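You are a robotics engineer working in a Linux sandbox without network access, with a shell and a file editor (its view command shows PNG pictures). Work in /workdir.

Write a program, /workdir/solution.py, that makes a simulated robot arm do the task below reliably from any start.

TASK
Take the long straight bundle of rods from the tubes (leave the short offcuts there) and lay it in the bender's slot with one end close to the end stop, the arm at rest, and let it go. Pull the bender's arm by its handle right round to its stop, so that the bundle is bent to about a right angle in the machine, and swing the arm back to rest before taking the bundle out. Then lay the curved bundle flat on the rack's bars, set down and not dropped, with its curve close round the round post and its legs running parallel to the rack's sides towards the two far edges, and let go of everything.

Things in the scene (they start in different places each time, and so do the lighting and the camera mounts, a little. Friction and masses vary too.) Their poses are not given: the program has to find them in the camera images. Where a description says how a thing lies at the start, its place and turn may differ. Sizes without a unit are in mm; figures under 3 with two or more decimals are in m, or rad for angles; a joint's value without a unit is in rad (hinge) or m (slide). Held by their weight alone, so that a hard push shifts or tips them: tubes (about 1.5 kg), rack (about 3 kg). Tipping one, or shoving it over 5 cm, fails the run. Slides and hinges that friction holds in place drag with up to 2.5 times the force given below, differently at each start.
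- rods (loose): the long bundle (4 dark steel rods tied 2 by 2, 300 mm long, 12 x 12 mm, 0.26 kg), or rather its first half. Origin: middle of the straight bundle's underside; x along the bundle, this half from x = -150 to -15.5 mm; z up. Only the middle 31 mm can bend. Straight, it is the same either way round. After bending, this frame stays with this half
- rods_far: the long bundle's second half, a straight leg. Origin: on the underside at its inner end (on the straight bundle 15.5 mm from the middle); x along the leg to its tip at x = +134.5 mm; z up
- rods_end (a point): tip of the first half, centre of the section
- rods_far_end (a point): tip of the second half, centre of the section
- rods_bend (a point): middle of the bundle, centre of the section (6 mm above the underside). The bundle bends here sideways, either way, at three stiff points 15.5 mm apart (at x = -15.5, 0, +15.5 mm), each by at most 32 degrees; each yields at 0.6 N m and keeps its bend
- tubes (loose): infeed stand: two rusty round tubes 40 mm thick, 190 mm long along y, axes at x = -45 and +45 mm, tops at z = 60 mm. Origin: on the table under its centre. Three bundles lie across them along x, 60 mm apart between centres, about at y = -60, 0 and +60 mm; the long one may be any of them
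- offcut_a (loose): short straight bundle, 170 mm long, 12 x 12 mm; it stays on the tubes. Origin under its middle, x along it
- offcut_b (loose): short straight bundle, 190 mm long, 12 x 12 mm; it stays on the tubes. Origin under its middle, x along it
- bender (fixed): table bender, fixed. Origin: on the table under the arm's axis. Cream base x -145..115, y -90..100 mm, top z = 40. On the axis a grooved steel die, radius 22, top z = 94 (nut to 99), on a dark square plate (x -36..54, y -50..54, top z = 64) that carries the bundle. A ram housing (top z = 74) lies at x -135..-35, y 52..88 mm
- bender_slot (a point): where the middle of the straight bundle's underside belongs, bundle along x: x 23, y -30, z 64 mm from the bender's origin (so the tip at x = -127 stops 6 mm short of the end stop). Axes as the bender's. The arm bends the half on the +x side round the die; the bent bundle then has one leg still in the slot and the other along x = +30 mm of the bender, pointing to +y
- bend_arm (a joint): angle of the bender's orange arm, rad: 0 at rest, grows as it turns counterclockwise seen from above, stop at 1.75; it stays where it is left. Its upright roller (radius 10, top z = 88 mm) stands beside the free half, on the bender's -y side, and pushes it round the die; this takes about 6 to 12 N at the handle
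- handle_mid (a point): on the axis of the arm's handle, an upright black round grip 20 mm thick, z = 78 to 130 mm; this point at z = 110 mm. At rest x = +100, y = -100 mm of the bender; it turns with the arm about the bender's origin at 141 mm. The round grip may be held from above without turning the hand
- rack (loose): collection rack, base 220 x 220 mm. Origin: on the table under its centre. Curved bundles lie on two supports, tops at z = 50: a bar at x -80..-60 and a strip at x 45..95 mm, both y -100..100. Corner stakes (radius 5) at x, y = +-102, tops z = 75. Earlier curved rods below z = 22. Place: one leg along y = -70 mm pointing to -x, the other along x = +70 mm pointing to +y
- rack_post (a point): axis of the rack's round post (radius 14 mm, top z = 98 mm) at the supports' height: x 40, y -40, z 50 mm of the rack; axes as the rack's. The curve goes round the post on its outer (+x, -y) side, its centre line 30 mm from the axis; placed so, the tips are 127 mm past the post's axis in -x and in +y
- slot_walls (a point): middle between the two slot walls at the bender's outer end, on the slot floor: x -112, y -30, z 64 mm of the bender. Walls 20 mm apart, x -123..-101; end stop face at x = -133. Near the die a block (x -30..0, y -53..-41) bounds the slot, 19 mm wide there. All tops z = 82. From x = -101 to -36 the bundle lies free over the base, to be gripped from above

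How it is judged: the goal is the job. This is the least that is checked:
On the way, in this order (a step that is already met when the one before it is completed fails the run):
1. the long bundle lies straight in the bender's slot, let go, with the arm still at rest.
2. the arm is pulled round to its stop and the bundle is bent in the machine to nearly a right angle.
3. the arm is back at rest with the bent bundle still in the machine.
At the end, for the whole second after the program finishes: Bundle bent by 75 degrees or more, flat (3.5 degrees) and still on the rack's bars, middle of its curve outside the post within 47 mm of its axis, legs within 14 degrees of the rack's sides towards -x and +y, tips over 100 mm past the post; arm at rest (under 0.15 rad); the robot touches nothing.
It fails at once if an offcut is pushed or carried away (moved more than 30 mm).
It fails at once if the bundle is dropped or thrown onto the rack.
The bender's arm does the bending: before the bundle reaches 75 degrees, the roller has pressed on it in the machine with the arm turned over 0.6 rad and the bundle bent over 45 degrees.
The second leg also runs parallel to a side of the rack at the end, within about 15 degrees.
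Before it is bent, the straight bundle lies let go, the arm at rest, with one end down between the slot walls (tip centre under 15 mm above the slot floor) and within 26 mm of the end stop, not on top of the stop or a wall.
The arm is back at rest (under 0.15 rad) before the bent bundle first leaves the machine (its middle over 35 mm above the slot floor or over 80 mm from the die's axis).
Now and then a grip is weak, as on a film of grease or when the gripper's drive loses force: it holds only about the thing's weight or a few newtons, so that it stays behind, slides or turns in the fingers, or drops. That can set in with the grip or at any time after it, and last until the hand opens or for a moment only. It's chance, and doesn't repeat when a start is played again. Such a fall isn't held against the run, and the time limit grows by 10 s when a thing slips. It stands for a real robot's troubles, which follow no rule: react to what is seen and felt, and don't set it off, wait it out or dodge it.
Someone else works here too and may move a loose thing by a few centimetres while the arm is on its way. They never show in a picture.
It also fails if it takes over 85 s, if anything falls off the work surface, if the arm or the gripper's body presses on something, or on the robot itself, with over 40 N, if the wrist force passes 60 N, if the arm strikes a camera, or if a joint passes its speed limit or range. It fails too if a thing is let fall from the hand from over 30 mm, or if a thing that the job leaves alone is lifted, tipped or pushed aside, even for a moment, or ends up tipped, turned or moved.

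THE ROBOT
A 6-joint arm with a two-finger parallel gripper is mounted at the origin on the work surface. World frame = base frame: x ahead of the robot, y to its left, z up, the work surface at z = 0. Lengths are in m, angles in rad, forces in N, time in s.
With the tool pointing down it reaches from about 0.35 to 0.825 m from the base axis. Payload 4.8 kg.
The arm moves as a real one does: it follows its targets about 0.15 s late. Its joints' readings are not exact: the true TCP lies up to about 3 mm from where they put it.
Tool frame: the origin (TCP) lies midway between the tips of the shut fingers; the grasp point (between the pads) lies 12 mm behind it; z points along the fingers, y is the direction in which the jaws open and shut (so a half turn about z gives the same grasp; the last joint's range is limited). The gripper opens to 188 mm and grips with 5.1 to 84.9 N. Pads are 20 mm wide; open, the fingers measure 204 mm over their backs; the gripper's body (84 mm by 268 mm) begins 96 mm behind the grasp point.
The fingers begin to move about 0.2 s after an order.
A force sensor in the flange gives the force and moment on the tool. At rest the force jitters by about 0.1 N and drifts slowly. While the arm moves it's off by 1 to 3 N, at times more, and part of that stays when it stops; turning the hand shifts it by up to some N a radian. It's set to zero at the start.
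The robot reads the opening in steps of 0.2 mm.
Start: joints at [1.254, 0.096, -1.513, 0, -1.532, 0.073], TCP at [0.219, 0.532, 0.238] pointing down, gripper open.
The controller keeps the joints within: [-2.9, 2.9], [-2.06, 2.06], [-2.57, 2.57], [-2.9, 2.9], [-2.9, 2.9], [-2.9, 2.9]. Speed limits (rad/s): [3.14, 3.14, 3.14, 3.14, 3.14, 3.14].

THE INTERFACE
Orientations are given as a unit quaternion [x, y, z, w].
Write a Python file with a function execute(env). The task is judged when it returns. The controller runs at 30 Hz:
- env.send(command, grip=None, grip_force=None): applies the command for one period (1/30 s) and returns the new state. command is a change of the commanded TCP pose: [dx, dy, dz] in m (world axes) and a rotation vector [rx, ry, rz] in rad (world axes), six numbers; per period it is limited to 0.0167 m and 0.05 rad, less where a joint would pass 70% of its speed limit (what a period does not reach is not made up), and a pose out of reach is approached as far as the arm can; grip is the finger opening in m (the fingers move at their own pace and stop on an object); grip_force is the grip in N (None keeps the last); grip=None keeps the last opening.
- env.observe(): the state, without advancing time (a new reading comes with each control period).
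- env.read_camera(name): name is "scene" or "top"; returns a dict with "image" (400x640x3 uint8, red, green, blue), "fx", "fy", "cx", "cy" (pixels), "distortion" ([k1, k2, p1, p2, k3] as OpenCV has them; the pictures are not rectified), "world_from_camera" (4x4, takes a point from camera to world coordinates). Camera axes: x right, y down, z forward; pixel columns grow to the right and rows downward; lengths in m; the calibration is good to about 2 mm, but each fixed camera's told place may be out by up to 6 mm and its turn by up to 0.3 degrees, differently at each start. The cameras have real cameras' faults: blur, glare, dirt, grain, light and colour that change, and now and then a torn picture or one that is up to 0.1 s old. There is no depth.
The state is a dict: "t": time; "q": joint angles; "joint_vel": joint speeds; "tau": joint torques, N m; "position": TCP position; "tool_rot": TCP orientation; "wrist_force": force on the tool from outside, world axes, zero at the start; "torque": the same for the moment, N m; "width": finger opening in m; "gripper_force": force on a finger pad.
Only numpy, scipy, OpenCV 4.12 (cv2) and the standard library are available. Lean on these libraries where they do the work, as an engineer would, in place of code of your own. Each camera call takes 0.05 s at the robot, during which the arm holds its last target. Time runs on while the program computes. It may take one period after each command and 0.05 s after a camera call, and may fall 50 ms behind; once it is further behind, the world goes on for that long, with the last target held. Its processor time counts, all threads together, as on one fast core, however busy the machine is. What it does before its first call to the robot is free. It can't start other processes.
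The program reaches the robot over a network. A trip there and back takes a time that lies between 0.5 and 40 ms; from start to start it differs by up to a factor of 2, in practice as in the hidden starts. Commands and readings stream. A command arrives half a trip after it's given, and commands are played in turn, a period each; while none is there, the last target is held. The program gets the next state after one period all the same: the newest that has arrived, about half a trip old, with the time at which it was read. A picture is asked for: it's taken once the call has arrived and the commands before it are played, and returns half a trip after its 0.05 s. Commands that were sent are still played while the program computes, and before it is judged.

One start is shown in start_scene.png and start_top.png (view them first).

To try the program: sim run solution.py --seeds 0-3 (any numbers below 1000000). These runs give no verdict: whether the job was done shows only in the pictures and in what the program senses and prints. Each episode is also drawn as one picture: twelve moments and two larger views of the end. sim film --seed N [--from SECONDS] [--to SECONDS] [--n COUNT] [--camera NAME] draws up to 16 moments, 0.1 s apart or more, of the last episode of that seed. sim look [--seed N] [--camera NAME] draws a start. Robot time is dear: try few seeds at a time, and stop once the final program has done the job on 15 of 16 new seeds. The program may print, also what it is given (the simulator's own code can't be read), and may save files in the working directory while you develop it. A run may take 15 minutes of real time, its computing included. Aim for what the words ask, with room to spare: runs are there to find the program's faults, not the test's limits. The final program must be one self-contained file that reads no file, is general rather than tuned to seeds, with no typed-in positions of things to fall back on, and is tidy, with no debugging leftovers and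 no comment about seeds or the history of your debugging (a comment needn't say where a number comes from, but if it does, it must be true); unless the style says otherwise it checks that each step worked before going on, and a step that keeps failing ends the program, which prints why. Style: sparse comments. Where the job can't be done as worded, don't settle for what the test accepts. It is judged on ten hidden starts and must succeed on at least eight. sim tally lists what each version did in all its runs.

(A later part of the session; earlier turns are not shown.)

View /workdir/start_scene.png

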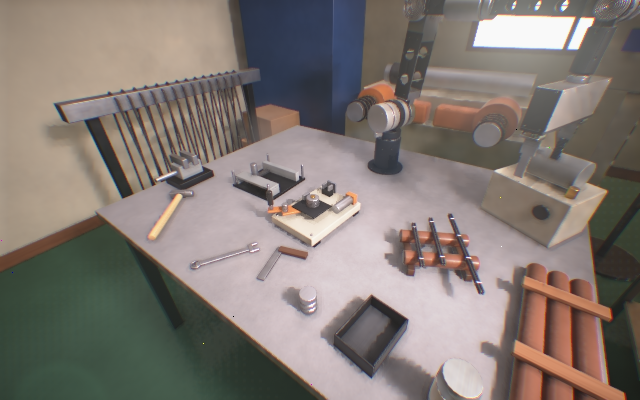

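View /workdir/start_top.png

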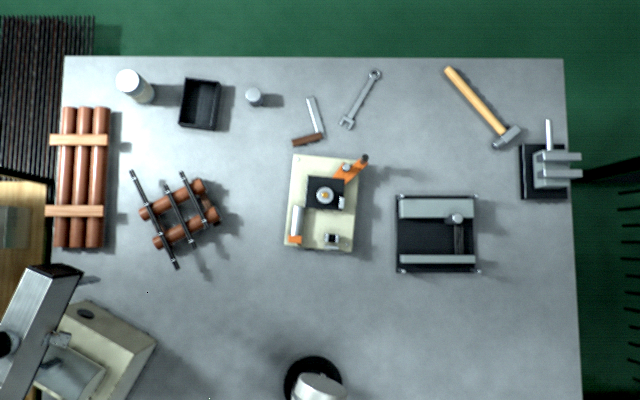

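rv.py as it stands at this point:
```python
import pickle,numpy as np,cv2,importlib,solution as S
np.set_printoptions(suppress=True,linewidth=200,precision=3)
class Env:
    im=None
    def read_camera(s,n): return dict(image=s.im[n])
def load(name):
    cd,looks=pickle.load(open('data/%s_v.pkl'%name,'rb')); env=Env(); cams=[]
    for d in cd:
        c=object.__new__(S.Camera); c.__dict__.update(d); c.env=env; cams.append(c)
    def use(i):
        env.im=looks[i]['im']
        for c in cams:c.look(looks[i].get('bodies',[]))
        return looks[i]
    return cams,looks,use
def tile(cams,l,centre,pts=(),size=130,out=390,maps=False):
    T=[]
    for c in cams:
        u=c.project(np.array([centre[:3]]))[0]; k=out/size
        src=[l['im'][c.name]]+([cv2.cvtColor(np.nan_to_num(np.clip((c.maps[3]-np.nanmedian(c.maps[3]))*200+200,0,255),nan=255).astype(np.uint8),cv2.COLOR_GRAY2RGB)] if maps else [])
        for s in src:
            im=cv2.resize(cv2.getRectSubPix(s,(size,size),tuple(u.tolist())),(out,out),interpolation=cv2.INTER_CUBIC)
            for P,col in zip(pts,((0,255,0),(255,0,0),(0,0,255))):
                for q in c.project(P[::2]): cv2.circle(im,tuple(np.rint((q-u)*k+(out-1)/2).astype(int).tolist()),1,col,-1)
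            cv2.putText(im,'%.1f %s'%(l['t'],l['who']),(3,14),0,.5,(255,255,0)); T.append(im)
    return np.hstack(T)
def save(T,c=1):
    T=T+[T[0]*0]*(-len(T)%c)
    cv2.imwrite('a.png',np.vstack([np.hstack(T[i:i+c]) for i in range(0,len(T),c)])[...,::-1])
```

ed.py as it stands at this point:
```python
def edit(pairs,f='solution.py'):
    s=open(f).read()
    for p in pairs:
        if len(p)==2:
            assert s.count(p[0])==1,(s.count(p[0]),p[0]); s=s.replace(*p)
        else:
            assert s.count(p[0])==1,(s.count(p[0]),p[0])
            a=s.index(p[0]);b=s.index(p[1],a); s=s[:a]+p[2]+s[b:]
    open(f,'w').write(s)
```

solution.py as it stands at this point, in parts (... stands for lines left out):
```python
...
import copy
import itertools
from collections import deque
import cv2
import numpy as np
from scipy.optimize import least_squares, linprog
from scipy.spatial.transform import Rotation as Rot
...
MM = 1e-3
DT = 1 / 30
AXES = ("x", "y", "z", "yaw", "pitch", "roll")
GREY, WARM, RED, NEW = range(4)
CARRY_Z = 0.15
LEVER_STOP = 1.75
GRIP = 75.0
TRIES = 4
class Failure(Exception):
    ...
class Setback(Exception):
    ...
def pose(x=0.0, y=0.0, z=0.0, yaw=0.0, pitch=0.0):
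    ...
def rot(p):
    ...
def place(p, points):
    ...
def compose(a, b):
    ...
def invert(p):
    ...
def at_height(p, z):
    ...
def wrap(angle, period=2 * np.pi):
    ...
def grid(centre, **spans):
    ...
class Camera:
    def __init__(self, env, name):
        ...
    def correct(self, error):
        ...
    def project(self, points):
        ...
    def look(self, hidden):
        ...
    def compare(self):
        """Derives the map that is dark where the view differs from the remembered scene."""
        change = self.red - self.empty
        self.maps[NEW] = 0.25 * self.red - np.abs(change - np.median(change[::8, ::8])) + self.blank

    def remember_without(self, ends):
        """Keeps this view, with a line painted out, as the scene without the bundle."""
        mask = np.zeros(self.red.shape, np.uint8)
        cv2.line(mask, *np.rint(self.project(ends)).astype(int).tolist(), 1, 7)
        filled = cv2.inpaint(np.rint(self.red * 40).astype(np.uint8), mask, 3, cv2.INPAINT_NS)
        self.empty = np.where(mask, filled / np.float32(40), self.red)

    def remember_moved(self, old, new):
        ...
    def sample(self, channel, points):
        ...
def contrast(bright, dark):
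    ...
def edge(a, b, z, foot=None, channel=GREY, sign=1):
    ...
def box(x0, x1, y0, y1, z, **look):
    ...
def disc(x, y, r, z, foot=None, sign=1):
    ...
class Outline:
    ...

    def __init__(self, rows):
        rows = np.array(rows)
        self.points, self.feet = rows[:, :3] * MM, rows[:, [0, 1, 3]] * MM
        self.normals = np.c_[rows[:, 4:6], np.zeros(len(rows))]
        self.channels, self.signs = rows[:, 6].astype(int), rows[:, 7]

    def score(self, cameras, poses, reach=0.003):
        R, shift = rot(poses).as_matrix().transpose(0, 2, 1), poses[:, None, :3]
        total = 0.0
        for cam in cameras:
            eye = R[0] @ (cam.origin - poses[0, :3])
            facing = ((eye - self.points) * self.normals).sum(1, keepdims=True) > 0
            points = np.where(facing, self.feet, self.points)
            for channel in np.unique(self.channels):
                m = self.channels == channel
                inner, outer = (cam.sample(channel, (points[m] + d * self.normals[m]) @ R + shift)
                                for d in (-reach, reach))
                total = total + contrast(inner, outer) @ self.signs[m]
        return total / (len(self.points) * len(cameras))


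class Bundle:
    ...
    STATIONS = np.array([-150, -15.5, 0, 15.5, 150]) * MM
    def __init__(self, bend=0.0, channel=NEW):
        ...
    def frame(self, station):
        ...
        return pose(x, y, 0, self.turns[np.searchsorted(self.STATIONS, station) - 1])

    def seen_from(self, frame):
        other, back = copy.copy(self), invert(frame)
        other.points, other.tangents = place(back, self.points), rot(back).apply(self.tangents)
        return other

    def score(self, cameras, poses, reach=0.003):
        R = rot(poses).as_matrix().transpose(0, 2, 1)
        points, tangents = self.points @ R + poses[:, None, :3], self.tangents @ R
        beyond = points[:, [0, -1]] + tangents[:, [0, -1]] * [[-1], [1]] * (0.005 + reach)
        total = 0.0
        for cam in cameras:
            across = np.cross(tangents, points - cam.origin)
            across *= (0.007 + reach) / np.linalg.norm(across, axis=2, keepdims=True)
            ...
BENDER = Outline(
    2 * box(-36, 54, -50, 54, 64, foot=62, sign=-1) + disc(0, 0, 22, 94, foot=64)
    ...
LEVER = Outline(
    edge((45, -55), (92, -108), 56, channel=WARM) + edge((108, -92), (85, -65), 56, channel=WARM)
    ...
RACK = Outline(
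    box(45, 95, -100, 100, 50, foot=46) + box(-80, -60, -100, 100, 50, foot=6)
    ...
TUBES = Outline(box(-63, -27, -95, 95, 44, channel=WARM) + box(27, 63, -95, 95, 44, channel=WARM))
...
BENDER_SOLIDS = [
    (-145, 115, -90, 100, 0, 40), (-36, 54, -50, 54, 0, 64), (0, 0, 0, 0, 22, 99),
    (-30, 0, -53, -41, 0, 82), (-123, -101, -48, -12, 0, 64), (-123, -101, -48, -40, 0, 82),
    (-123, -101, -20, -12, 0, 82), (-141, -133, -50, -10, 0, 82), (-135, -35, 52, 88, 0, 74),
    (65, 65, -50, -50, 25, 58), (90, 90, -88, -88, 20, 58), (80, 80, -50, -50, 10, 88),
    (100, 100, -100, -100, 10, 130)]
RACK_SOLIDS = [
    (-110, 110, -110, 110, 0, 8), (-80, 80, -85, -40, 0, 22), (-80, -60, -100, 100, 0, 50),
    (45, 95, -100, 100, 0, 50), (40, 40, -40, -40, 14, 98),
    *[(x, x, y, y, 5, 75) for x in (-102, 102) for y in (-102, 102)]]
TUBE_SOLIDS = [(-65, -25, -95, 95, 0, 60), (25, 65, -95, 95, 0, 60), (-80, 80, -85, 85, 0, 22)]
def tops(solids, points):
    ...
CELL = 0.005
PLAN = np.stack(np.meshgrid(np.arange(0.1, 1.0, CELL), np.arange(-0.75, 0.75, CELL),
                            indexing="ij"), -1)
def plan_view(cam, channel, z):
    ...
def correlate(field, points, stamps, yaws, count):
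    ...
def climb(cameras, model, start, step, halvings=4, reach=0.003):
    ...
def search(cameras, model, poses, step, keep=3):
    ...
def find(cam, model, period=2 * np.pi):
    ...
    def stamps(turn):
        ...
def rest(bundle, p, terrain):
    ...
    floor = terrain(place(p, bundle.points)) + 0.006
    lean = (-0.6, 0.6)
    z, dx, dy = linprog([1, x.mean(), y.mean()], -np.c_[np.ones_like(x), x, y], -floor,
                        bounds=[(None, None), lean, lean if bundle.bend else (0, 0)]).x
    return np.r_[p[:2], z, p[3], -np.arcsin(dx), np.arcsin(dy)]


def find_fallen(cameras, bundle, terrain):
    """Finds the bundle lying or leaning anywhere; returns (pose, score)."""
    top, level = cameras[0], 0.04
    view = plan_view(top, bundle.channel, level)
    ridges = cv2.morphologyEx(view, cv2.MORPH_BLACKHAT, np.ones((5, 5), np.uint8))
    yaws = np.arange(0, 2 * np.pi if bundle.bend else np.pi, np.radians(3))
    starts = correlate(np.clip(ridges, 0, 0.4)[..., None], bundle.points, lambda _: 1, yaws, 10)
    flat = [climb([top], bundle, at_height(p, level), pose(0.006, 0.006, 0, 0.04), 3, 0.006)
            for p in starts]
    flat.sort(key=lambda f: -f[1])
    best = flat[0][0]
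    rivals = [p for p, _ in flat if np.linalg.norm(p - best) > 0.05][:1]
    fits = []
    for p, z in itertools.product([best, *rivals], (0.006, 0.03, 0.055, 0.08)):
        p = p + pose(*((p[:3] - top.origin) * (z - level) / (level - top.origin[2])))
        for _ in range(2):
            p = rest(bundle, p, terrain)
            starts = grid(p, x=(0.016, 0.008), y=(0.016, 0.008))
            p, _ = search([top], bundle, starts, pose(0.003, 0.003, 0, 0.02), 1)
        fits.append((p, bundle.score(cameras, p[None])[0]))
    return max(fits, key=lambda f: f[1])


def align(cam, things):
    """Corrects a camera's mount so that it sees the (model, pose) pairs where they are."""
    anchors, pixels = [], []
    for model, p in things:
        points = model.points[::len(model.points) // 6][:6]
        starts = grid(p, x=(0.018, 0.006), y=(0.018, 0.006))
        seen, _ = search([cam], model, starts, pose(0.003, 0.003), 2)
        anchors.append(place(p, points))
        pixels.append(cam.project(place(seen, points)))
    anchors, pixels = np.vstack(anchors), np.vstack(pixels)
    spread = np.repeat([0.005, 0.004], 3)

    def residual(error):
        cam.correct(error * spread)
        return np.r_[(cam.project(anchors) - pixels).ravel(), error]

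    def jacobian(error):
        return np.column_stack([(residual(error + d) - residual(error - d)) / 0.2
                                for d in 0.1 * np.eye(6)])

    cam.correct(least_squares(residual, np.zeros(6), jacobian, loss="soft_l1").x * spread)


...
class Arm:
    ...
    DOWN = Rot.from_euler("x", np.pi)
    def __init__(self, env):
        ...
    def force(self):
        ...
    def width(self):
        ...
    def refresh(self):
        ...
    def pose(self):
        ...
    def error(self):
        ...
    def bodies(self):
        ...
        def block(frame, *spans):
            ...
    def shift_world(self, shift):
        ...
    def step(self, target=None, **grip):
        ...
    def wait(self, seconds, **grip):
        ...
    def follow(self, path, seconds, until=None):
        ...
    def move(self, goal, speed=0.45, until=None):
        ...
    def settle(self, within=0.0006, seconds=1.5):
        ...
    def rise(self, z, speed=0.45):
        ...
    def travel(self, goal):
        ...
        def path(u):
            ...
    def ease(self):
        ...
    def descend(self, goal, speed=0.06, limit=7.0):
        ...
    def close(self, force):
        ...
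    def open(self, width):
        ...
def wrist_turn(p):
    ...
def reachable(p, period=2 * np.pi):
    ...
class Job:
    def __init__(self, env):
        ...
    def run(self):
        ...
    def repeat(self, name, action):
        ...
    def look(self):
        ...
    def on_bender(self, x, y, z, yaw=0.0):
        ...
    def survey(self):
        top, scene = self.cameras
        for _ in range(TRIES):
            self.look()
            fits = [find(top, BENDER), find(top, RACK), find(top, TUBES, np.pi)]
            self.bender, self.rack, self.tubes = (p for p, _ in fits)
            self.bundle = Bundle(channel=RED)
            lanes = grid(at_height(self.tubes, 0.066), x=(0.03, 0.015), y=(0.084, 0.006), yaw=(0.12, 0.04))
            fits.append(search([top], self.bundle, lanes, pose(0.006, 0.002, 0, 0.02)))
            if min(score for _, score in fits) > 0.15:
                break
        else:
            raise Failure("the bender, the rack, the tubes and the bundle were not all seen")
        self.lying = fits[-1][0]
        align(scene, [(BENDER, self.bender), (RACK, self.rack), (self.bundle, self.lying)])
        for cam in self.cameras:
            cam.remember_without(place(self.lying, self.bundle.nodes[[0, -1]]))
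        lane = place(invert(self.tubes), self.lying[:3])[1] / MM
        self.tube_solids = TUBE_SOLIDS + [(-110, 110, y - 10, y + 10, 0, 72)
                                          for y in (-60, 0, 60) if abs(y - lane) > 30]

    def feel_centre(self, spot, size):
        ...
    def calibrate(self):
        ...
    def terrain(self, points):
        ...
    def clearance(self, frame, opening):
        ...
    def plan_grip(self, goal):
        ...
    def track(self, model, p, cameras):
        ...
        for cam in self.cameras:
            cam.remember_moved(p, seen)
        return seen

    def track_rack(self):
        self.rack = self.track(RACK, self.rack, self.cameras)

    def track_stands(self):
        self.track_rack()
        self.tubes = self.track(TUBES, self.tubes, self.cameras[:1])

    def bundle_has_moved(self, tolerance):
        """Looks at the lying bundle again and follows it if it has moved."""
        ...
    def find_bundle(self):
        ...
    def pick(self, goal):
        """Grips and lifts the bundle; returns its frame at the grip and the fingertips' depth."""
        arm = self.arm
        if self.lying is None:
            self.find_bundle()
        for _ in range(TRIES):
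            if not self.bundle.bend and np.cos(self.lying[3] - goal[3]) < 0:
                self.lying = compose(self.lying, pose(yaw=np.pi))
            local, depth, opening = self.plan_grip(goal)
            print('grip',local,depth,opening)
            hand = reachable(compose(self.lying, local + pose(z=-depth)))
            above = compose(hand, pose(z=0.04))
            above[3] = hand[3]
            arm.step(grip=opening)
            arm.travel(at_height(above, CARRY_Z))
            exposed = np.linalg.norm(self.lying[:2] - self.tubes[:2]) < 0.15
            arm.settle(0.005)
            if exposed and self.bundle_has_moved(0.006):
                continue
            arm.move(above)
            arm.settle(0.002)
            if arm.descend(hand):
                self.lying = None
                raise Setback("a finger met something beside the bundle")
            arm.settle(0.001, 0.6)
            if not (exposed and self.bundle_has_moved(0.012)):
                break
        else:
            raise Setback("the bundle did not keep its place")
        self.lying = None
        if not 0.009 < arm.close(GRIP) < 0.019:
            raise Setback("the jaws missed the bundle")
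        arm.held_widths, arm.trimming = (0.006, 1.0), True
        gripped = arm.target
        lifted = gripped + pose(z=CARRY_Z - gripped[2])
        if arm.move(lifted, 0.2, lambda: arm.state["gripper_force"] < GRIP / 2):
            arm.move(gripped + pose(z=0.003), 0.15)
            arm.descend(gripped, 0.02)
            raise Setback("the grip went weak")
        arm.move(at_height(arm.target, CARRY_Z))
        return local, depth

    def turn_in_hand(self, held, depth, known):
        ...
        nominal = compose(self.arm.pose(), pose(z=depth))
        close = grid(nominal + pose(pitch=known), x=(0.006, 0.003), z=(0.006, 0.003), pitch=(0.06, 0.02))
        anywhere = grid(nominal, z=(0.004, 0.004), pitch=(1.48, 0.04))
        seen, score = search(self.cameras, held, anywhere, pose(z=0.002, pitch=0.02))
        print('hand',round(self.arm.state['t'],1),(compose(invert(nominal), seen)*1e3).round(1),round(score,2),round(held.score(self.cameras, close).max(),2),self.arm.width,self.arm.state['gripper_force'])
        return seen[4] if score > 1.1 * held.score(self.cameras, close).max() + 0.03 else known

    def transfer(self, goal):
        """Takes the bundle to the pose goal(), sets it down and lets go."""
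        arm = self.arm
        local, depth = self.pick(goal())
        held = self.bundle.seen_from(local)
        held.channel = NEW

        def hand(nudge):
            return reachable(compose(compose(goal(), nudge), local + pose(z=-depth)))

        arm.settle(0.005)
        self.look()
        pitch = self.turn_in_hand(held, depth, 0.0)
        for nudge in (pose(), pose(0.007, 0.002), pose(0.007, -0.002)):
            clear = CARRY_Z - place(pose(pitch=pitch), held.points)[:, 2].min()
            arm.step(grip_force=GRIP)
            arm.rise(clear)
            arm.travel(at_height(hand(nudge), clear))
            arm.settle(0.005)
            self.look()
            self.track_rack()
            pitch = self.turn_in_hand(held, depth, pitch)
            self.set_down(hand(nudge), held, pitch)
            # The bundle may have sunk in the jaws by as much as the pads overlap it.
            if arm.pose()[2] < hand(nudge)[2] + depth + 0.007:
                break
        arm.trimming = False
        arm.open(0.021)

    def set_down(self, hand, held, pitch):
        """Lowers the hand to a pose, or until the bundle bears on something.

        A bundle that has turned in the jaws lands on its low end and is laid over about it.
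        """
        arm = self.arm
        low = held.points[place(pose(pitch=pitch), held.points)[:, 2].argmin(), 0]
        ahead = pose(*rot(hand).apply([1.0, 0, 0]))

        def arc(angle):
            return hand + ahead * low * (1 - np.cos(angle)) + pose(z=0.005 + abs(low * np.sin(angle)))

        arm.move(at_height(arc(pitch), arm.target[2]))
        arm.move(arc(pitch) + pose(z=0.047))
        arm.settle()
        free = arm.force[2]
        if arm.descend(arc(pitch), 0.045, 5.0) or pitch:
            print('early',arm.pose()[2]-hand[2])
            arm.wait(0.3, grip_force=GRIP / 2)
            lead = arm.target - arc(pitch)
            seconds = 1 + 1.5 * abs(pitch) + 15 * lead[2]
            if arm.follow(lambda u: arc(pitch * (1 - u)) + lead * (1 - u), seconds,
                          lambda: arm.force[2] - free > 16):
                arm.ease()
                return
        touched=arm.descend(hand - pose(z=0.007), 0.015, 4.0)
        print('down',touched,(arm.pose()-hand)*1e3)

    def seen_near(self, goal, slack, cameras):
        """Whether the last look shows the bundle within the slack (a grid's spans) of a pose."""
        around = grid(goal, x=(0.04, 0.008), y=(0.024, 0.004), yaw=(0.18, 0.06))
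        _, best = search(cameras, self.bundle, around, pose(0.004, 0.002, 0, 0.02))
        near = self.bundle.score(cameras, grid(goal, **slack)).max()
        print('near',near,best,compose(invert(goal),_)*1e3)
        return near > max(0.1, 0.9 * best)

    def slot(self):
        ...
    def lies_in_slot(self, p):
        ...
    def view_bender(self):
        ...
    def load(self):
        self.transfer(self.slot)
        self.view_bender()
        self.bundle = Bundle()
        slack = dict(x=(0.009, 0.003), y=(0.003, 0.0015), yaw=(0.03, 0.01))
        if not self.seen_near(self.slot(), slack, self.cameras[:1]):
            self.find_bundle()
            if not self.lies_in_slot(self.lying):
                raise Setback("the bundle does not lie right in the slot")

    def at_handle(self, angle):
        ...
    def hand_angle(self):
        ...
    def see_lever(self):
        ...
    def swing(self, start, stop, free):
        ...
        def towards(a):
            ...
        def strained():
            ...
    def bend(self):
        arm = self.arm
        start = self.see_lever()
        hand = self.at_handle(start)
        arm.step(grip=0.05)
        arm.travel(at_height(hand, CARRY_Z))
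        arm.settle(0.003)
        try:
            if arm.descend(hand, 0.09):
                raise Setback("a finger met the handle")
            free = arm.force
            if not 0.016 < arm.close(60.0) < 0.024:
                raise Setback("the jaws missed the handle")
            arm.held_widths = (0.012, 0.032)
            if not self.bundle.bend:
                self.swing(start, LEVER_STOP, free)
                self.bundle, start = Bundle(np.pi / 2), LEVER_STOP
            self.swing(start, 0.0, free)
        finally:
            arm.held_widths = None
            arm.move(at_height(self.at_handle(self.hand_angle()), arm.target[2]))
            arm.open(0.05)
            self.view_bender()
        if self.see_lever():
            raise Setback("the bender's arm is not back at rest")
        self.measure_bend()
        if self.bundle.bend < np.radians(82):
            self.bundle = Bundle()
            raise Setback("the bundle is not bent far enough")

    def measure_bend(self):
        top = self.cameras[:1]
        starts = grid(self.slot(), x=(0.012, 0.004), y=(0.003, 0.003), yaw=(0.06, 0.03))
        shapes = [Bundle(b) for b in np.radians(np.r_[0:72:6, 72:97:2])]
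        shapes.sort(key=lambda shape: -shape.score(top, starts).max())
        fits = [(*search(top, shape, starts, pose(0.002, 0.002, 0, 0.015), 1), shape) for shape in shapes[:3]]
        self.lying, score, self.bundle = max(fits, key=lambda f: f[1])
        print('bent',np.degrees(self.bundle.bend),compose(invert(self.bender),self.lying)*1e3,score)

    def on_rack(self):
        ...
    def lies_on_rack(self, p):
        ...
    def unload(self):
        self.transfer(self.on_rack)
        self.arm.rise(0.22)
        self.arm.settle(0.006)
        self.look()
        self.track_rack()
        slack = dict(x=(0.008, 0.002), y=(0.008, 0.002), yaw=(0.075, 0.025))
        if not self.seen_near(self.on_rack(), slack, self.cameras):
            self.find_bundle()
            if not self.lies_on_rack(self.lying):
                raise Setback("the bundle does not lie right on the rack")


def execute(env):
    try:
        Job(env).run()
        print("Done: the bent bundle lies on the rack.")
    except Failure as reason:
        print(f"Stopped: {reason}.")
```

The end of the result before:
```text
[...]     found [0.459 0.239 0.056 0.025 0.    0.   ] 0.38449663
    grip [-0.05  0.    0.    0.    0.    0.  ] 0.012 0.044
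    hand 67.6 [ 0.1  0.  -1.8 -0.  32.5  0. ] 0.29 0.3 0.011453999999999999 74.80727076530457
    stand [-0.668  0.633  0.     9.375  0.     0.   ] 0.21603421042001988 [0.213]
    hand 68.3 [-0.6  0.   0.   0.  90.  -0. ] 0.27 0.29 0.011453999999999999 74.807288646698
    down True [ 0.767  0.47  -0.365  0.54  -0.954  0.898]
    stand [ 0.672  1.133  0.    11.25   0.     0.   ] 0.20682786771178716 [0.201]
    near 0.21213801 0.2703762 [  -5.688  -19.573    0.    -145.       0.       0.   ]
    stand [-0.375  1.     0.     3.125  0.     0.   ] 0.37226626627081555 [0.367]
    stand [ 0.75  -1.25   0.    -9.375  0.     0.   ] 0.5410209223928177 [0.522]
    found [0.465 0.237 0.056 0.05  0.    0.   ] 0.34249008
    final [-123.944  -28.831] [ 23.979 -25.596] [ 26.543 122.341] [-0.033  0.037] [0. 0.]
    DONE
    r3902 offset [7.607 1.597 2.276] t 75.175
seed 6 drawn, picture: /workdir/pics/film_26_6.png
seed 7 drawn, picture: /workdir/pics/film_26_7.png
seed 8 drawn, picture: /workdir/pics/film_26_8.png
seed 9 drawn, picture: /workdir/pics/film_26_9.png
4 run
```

```bash
cd /workdir; python3 - <<'E'
from rv import *
T=[]
for n,ii in(('r656',(1,)),('r5489',(1,2))):
  cams,looks,use=load(n)
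  for i in ii:
    l=use(i); p=looks[1]['state']['lying']
    T.append(tile(cams,l,p,[S.place(p,S.Bundle().points)],maps=True,out=390))
cams,looks,use=load('r3902')
for i,l in enumerate(looks):
  if l['who'] in('find_bundle','unload') and len(T)<5:
    use(i);j=object.__new__(S.Job);j.__dict__.update(l['state']);j.bundle=S.Bundle(l['bend']);p=j.on_rack()
    T.append(tile(cams,l,j.rack,[S.place(p,j.bundle.points)],maps=True,out=390))
save(T)
E
```

View /workdir/a.png

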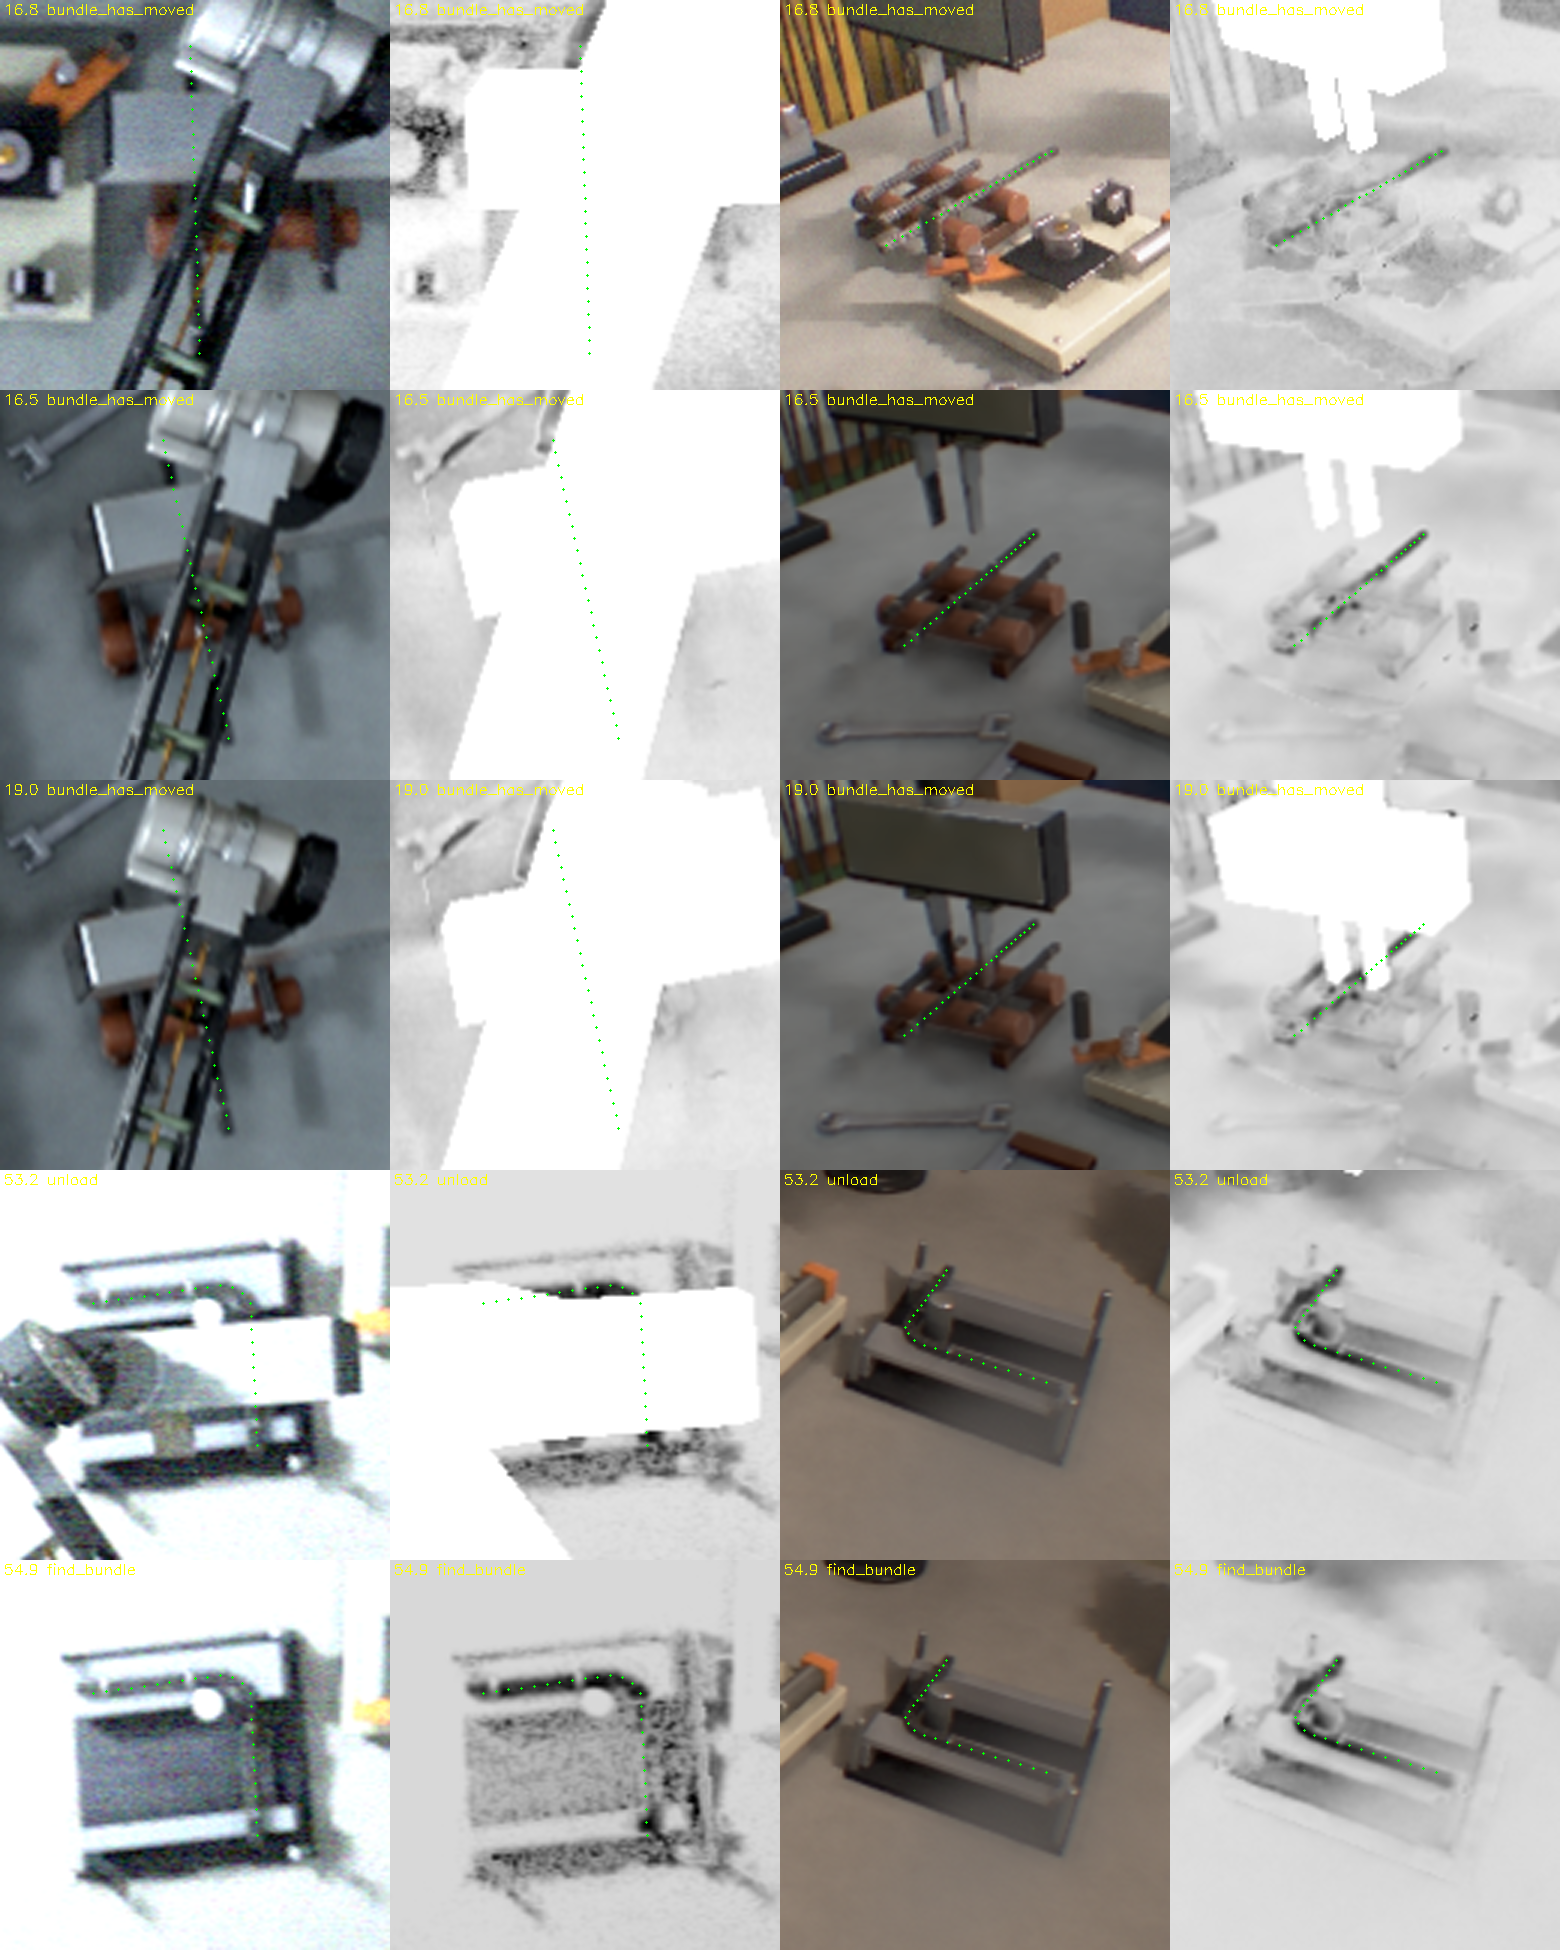

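```bash
cd /workdir; python3 - <<'E'
from ed import edit
edit([
("    def score(self, cameras, poses, reach=0.003):\n        R = rot(poses).as_matrix().transpose(0, 2, 1)\n        points, tangents",
'''    def profiles(self, cameras, p):
        """Brightness across the bundle at each of its points, less the mean there."""
        points, tangents = place(p, self.points), rot(p).apply(self.tangents)
        rows = []
        for cam in cameras:
            across = np.cross(tangents, points - cam.origin)
            across /= np.linalg.norm(across, axis=1, keepdims=True)
            offsets = np.linspace(-0.012, 0.012, 9)[:, None] * across[:, None]
            rows.append(cam.sample(RED, points[:, None] + offsets))
        rows = np.vstack(rows)
        return rows - rows.mean(1, keepdims=True)

    def score(self, cameras, poses, reach=0.003):
        R = rot(poses).as_matrix().transpose(0, 2, 1)
        points, tangents'''),
("self.empty = np.where(mask, filled / np.float32(40), self.red)","self.empty = np.where(mask, filled / np.float32(40), self.red) + self.blank"),
("np.median(change[::8, ::8])","np.nanmedian(change[::8, ::8])"),
("def find_fallen(","def align(",'''def find_fallen(cameras, bundle, terrain, expected):
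    """Finds the bundle lying or leaning round about the expected pose, which is preferred
    in doubt; returns (pose, score)."""
    top, level = cameras[0], 0.04
    view = plan_view(top, bundle.channel, level)
    ridges = cv2.morphologyEx(view, cv2.MORPH_BLACKHAT, np.ones((5, 5), np.uint8))
    ridges = np.clip(ridges, 0, 0.4) * (np.linalg.norm(PLAN - expected[:2], axis=2) < 0.36)
    yaws = np.arange(0, 2 * np.pi if bundle.bend else np.pi, np.radians(3))
    starts = correlate(ridges[..., None], bundle.points, lambda _: 1, yaws, 12)
    flat = [climb([top], bundle, at_height(p, level), pose(0.006, 0.006, 0, 0.04), 3, 0.006)
            for p in starts]
    rivals = []
    for p, _ in sorted(flat, key=lambda f: -f[1]):
        if all(np.linalg.norm(p - other) > 0.05 for other in rivals):
            rivals.append(p)

    def lay(p):
        for reach in (0.016, 0.008):
            starts = grid(rest(bundle, p, terrain), x=(reach, 0.008), y=(reach, 0.008))
            p, _ = search([top], bundle, starts, pose(0.003, 0.003, 0, 0.02), 1)
        return p, bundle.score(cameras, p[None])[0]

    fits = [lay(p + pose(*((p[:3] - top.origin) * (z - level) / (level - top.origin[2]))))
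            for p, z in itertools.product(rivals[:3], (0.006, 0.03, 0.055, 0.08))]
    best = max(fits, key=lambda f: f[1])
    start = rest(bundle, expected, terrain)
    stayed = climb(cameras, bundle, start, pose(0.002, 0.002, 0, 0.01), 2)
    return stayed if stayed[1] > 0.85 * best[1] else best


'''),
("        self.lying = fits[-1][0]\n        align(scene, [(BENDER, self.bender), (RACK, self.rack), (self.bundle, self.lying)])\n",
 "        lying = fits[-1][0]\n        align(scene, [(BENDER, self.bender), (RACK, self.rack), (self.bundle, lying)])\n        self.seen_at(lying)\n"),
("    def track_stands(","    def pick(",'''    def seen_at(self, p):
        """Notes the bundle's pose and how it appears in the last look."""
        self.lying, self.lost = p, False
        self.appearance = self.bundle.profiles(self.cameras, p)

    def still_there(self):
        """Whether what the hand leaves visible of the bundle appears as it did."""
        self.look()
        pair = np.array([self.appearance, self.bundle.profiles(self.cameras, self.lying)])
        pair = pair[:, np.isfinite(pair).all((0, 2))]
        print('there',pair.shape[1],np.corrcoef(pair.reshape(2, -1))[0, 1])
        return pair.shape[1] < 10 or np.corrcoef(pair.reshape(2, -1))[0, 1] > 0.45

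    def find_bundle(self):
        """Looks for the bundle round about its last known pose, with the arm out of the way."""
        arm = self.arm
        arm.open(max(arm.width, 0.021))
        arm.rise(CARRY_Z)
        side = 1 if self.lying[1] < 0.25 and arm.target[1] > -0.1 or self.lying[1] < -0.25 else -1
        side = np.copysign(1, arm.target[1])
        arm.travel(reachable(pose(0.17, 0.39 * side, 0.3, arm.target[3]), np.pi))
        arm.wait(0.2)
        self.look()
        self.track_rack()
        self.tubes = self.track(TUBES, self.tubes, self.cameras[:1])
        self.bundle = Bundle(self.bundle.bend)
        seen, score = find_fallen(self.cameras, self.bundle, self.terrain, self.lying)
        print('found',seen,score)
        if score < 0.15:
            raise Setback("the bundle was not seen")
        self.seen_at(seen)

'''),
("        side = 1 if self.lying[1] < 0.25 and arm.target[1] > -0.1 or self.lying[1] < -0.25 else -1\n",""),
("        if self.lying is None:\n","        if not 0.009 < arm.close(GRIP)",'''        if self.lost:
            self.find_bundle()
        self.lost = True
        if not self.bundle.bend and np.cos(self.lying[3] - goal()[3]) < 0:
            self.seen_at(compose(self.lying, pose(yaw=np.pi)))
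        local, depth, opening = self.plan_grip(goal())
        print('grip',local,depth,opening)
        hand = reachable(compose(self.lying, local + pose(z=-depth)))
        above = np.r_[place(hand, [0, 0, 0.04]), hand[3:]]
        arm.step(grip=opening)
        arm.travel(at_height(above, max(CARRY_Z, above[2])))
        arm.move(above)
        arm.settle(0.002)
        self.lost = True
        if not self.still_there():
            raise Setback("the bundle is no longer where it was seen")
        if arm.descend(hand):
            raise Setback("a finger met something beside the bundle")
        arm.settle(0.001, 0.3)
'''),
("        self.lost = True\n        if not self.bundle.bend","        if not self.bundle.bend"),
("self.pick(goal())","self.pick(goal)"),
("    def transfer(self, goal):","    def set_down(",'''    def transfer(self, goal):
        """Takes the bundle to the pose goal(), sets it down and lets go."""
        arm = self.arm
        local, depth = self.pick(goal)
        try:
            self.carry(lambda nudge: compose(compose(goal(), nudge), local), self.bundle.seen_from(local), depth)
        finally:
            self.lying = compose(arm.pose() + pose(z=depth), invert(local))
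        arm.trimming = False
        arm.open(0.021)

    def carry(self, goal, held, depth):
        """Brings the held point of the bundle to goal(nudge), nudging if it lands too high."""
        arm = self.arm

        def hand(nudge):
            return reachable(goal(nudge) - pose(z=depth))

        held.channel = NEW
        arm.settle(0.005)
        self.look()
        self.track_rack()
        pitch = self.turn_in_hand(held, depth, 0.0)
        for nudge in (pose(), pose(0.007, 0.002), pose(0.007, -0.002)):
            clear = CARRY_Z - place(pose(pitch=pitch), held.points)[:, 2].min()
            arm.step(grip_force=GRIP)
            arm.rise(clear)
            arm.travel(at_height(hand(nudge), clear))
            arm.settle(0.005)
            self.look()
            self.track_rack()
            pitch = self.turn_in_hand(held, depth, pitch)
            self.set_down(hand(nudge), held, pitch)
            # The bundle may have sunk in the jaws by as much as the pads overlap it.
            if arm.pose()[2] < hand(nudge)[2] + depth + 0.007:
                return

'''),
("    def seen_near(","    def slot(",""),
("        slack = dict(x=(0.009, 0.003)","            self.find_bundle()",'''        starts = grid(self.slot(), x=(0.04, 0.008), y=(0.024, 0.004), yaw=(0.18, 0.06))
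        seen, score = search(self.cameras[:1], self.bundle, starts, pose(0.004, 0.002, 0, 0.02))
        print(score)
        if score < 0.2 or not self.lies_in_slot(seen):
'''),
("        self.lying, score, self.bundle = max(fits, key=lambda f: f[1])\n","        lying, score, self.bundle = max(fits, key=lambda f: f[1])\n        self.seen_at(lying)\n"),
("        self.arm.rise(0.22)","def execute(",'''        self.find_bundle()
        if not self.lies_on_rack(self.lying):
            raise Setback("the bundle does not lie right on the rack")


'''),
])
E
cat > t5.py <<'E'
from rv import *
import glob
for f in sorted(glob.glob('data/r*_v.pkl')):
    n=f[5:-6];cams,looks,use=load(n)
    if 'bodies' not in looks[0]: continue
    p=looks[1]['state']['lying'];B=S.Bundle()
    def cc(a,b):
        q=np.array([a,b]);q=q[:,np.isfinite(q).all((0,2))];return q.shape[1],round(np.corrcoef(q.reshape(2,-1))[0,1],2)
    use(0);ref=B.profiles(cams,p);out=[]
    for i in(1,2):
        use(i);out+=[cc(ref,B.profiles(cams,p)),[cc(ref,B.profiles(cams,S.compose(p,S.pose(*d))))[1] for d in((0,.008),(0,-.015),(0,.025),(.02,0))]]
    print(n,*out)
    for i,l in enumerate(looks):
        if l['who']=='find_bundle':
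            use(i);j=object.__new__(S.Job);j.__dict__.update(l['state']);j.tube_solids=S.TUBE_SOLIDS;j.bundle=S.Bundle(l['bend'])
            e=j.on_rack() if l['bend'] else j.slot() if n in('r1042','r3536') else p
            q,s=S.find_fallen(cams,j.bundle,j.terrain,e);q2,s2=S.find_fallen(cams,j.bundle,j.terrain,e+S.pose(.05,.05,0,.5));print('   ff',S.compose(S.invert(e),q)*1e3,s,S.compose(S.invert(e),q2)*1e3,s2)
E
python3 t5.py | sed 's/np.float64//g'
```

```text
r1042 (68, (0.96)) [(0.12), (-0.31), (-0.05), (0.48)] (49, (0.91)) [(0.08), (-0.29), (-0.03), (0.4)]
   ff [-3.01 -0.99  0.   -5.    0.    0.  ] 0.42896265 [   -5.801    -0.863     0.    -3141.385     0.        0.   ] 0.4128228
r333 (74, (0.99)) [(-0.03), (-0.38), (-0.08), (0.74)] (71, (0.97)) [(-0.03), (-0.36), (-0.1), (0.75)]
r3490 (53, (0.97)) [(0.55), (0.3), (-0.68), (0.88)] (27, (0.98)) [(0.49), (0.4), (-0.59), (0.9)]
   ff [ -3.     2.01   0.   -10.     0.     0.  ] 0.2803543 [ -8.244  -9.661   0.    -45.503   0.      0.   ] 0.2727645
   ff [ -2.119  -8.898   0.    -60.      0.      0.   ] 0.34395534 [ -8.168 -12.385   0.    -85.923   0.      0.   ] 0.28160828
   ff [  4.02  -0.     0.   -15.     0.     0.  ] 0.2870892 [ 1.702 -6.87   0.    -3.703  0.     0.   ] 0.28057808
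r3536 (65, (0.99)) [(-0.12), (-0.35), (-0.19), (0.5)] (64, (0.93)) [(-0.13), (-0.35), (-0.17), (0.6)]
   ff [ 4.    0.02  0.   20.    0.    0.  ] 0.4307914 [-1.562  0.258  0.     5.616  0.     0.   ] 0.41780365
r3902 (54, (1.0)) [(0.52), (0.32), (-0.69), (0.92)] (20, (0.99)) [(0.45), (0.27), (-0.69), (0.85)]
   ff [ -3.025  -0.98    0.    -30.      0.      0.   ] 0.3833472 [ -4.343  -6.076   0.    -25.234   0.      0.   ] 0.35031232
   ff [ -3.02  -0.98   0.   -30.     0.     0.  ] 0.3932715 [ -3.86   -1.032   0.    -22.734   0.      0.   ] 0.38449663
   ff [  3.    -0.02   0.   -10.     0.     0.  ] 0.35794783 [ 2.122 -3.52   0.     2.266  0.     0.   ] 0.34249008
r4592 (63, (0.96)) [(-0.1), (-0.19), (-0.29), (0.62)] (51, (0.95)) [(-0.01), (-0.25), (-0.24), (0.73)]
r4966 (64, (0.97)) [(-0.04), (-0.27), (-0.17), (0.63)] (51, (0.93)) [(-0.06), (-0.24), (0.02), (0.64)]
r5489 (50, (0.99)) [(0.37), (-0.01), (-0.09), (0.56)] (22, (0.97)) [(0.36), (0.19), (-0.07), (0.29)]
r656 (50, (0.88)) [(0.35), (0.15), (-0.16), (0.27)] (50, (0.89)) [(0.46), (0.15), (-0.34), (0.3)]
   ff [ 1.    -1.005  0.    -5.     0.     0.   ] 0.54647917 [   0.981   -0.675    0.    3140.413    0.       0.   ] 0.5398808
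   ff [0. 0. 0. 0. 0. 0.] 0.6026341 [   -0.707     0.167     0.    -3138.053     0.        0.   ] 0.6020176
r7995 (74, (0.97)) [(0.01), (-0.25), (-0.16), (0.75)] (46, (0.93)) [(0.06), (-0.4), (-0.02), (0.7)]
```

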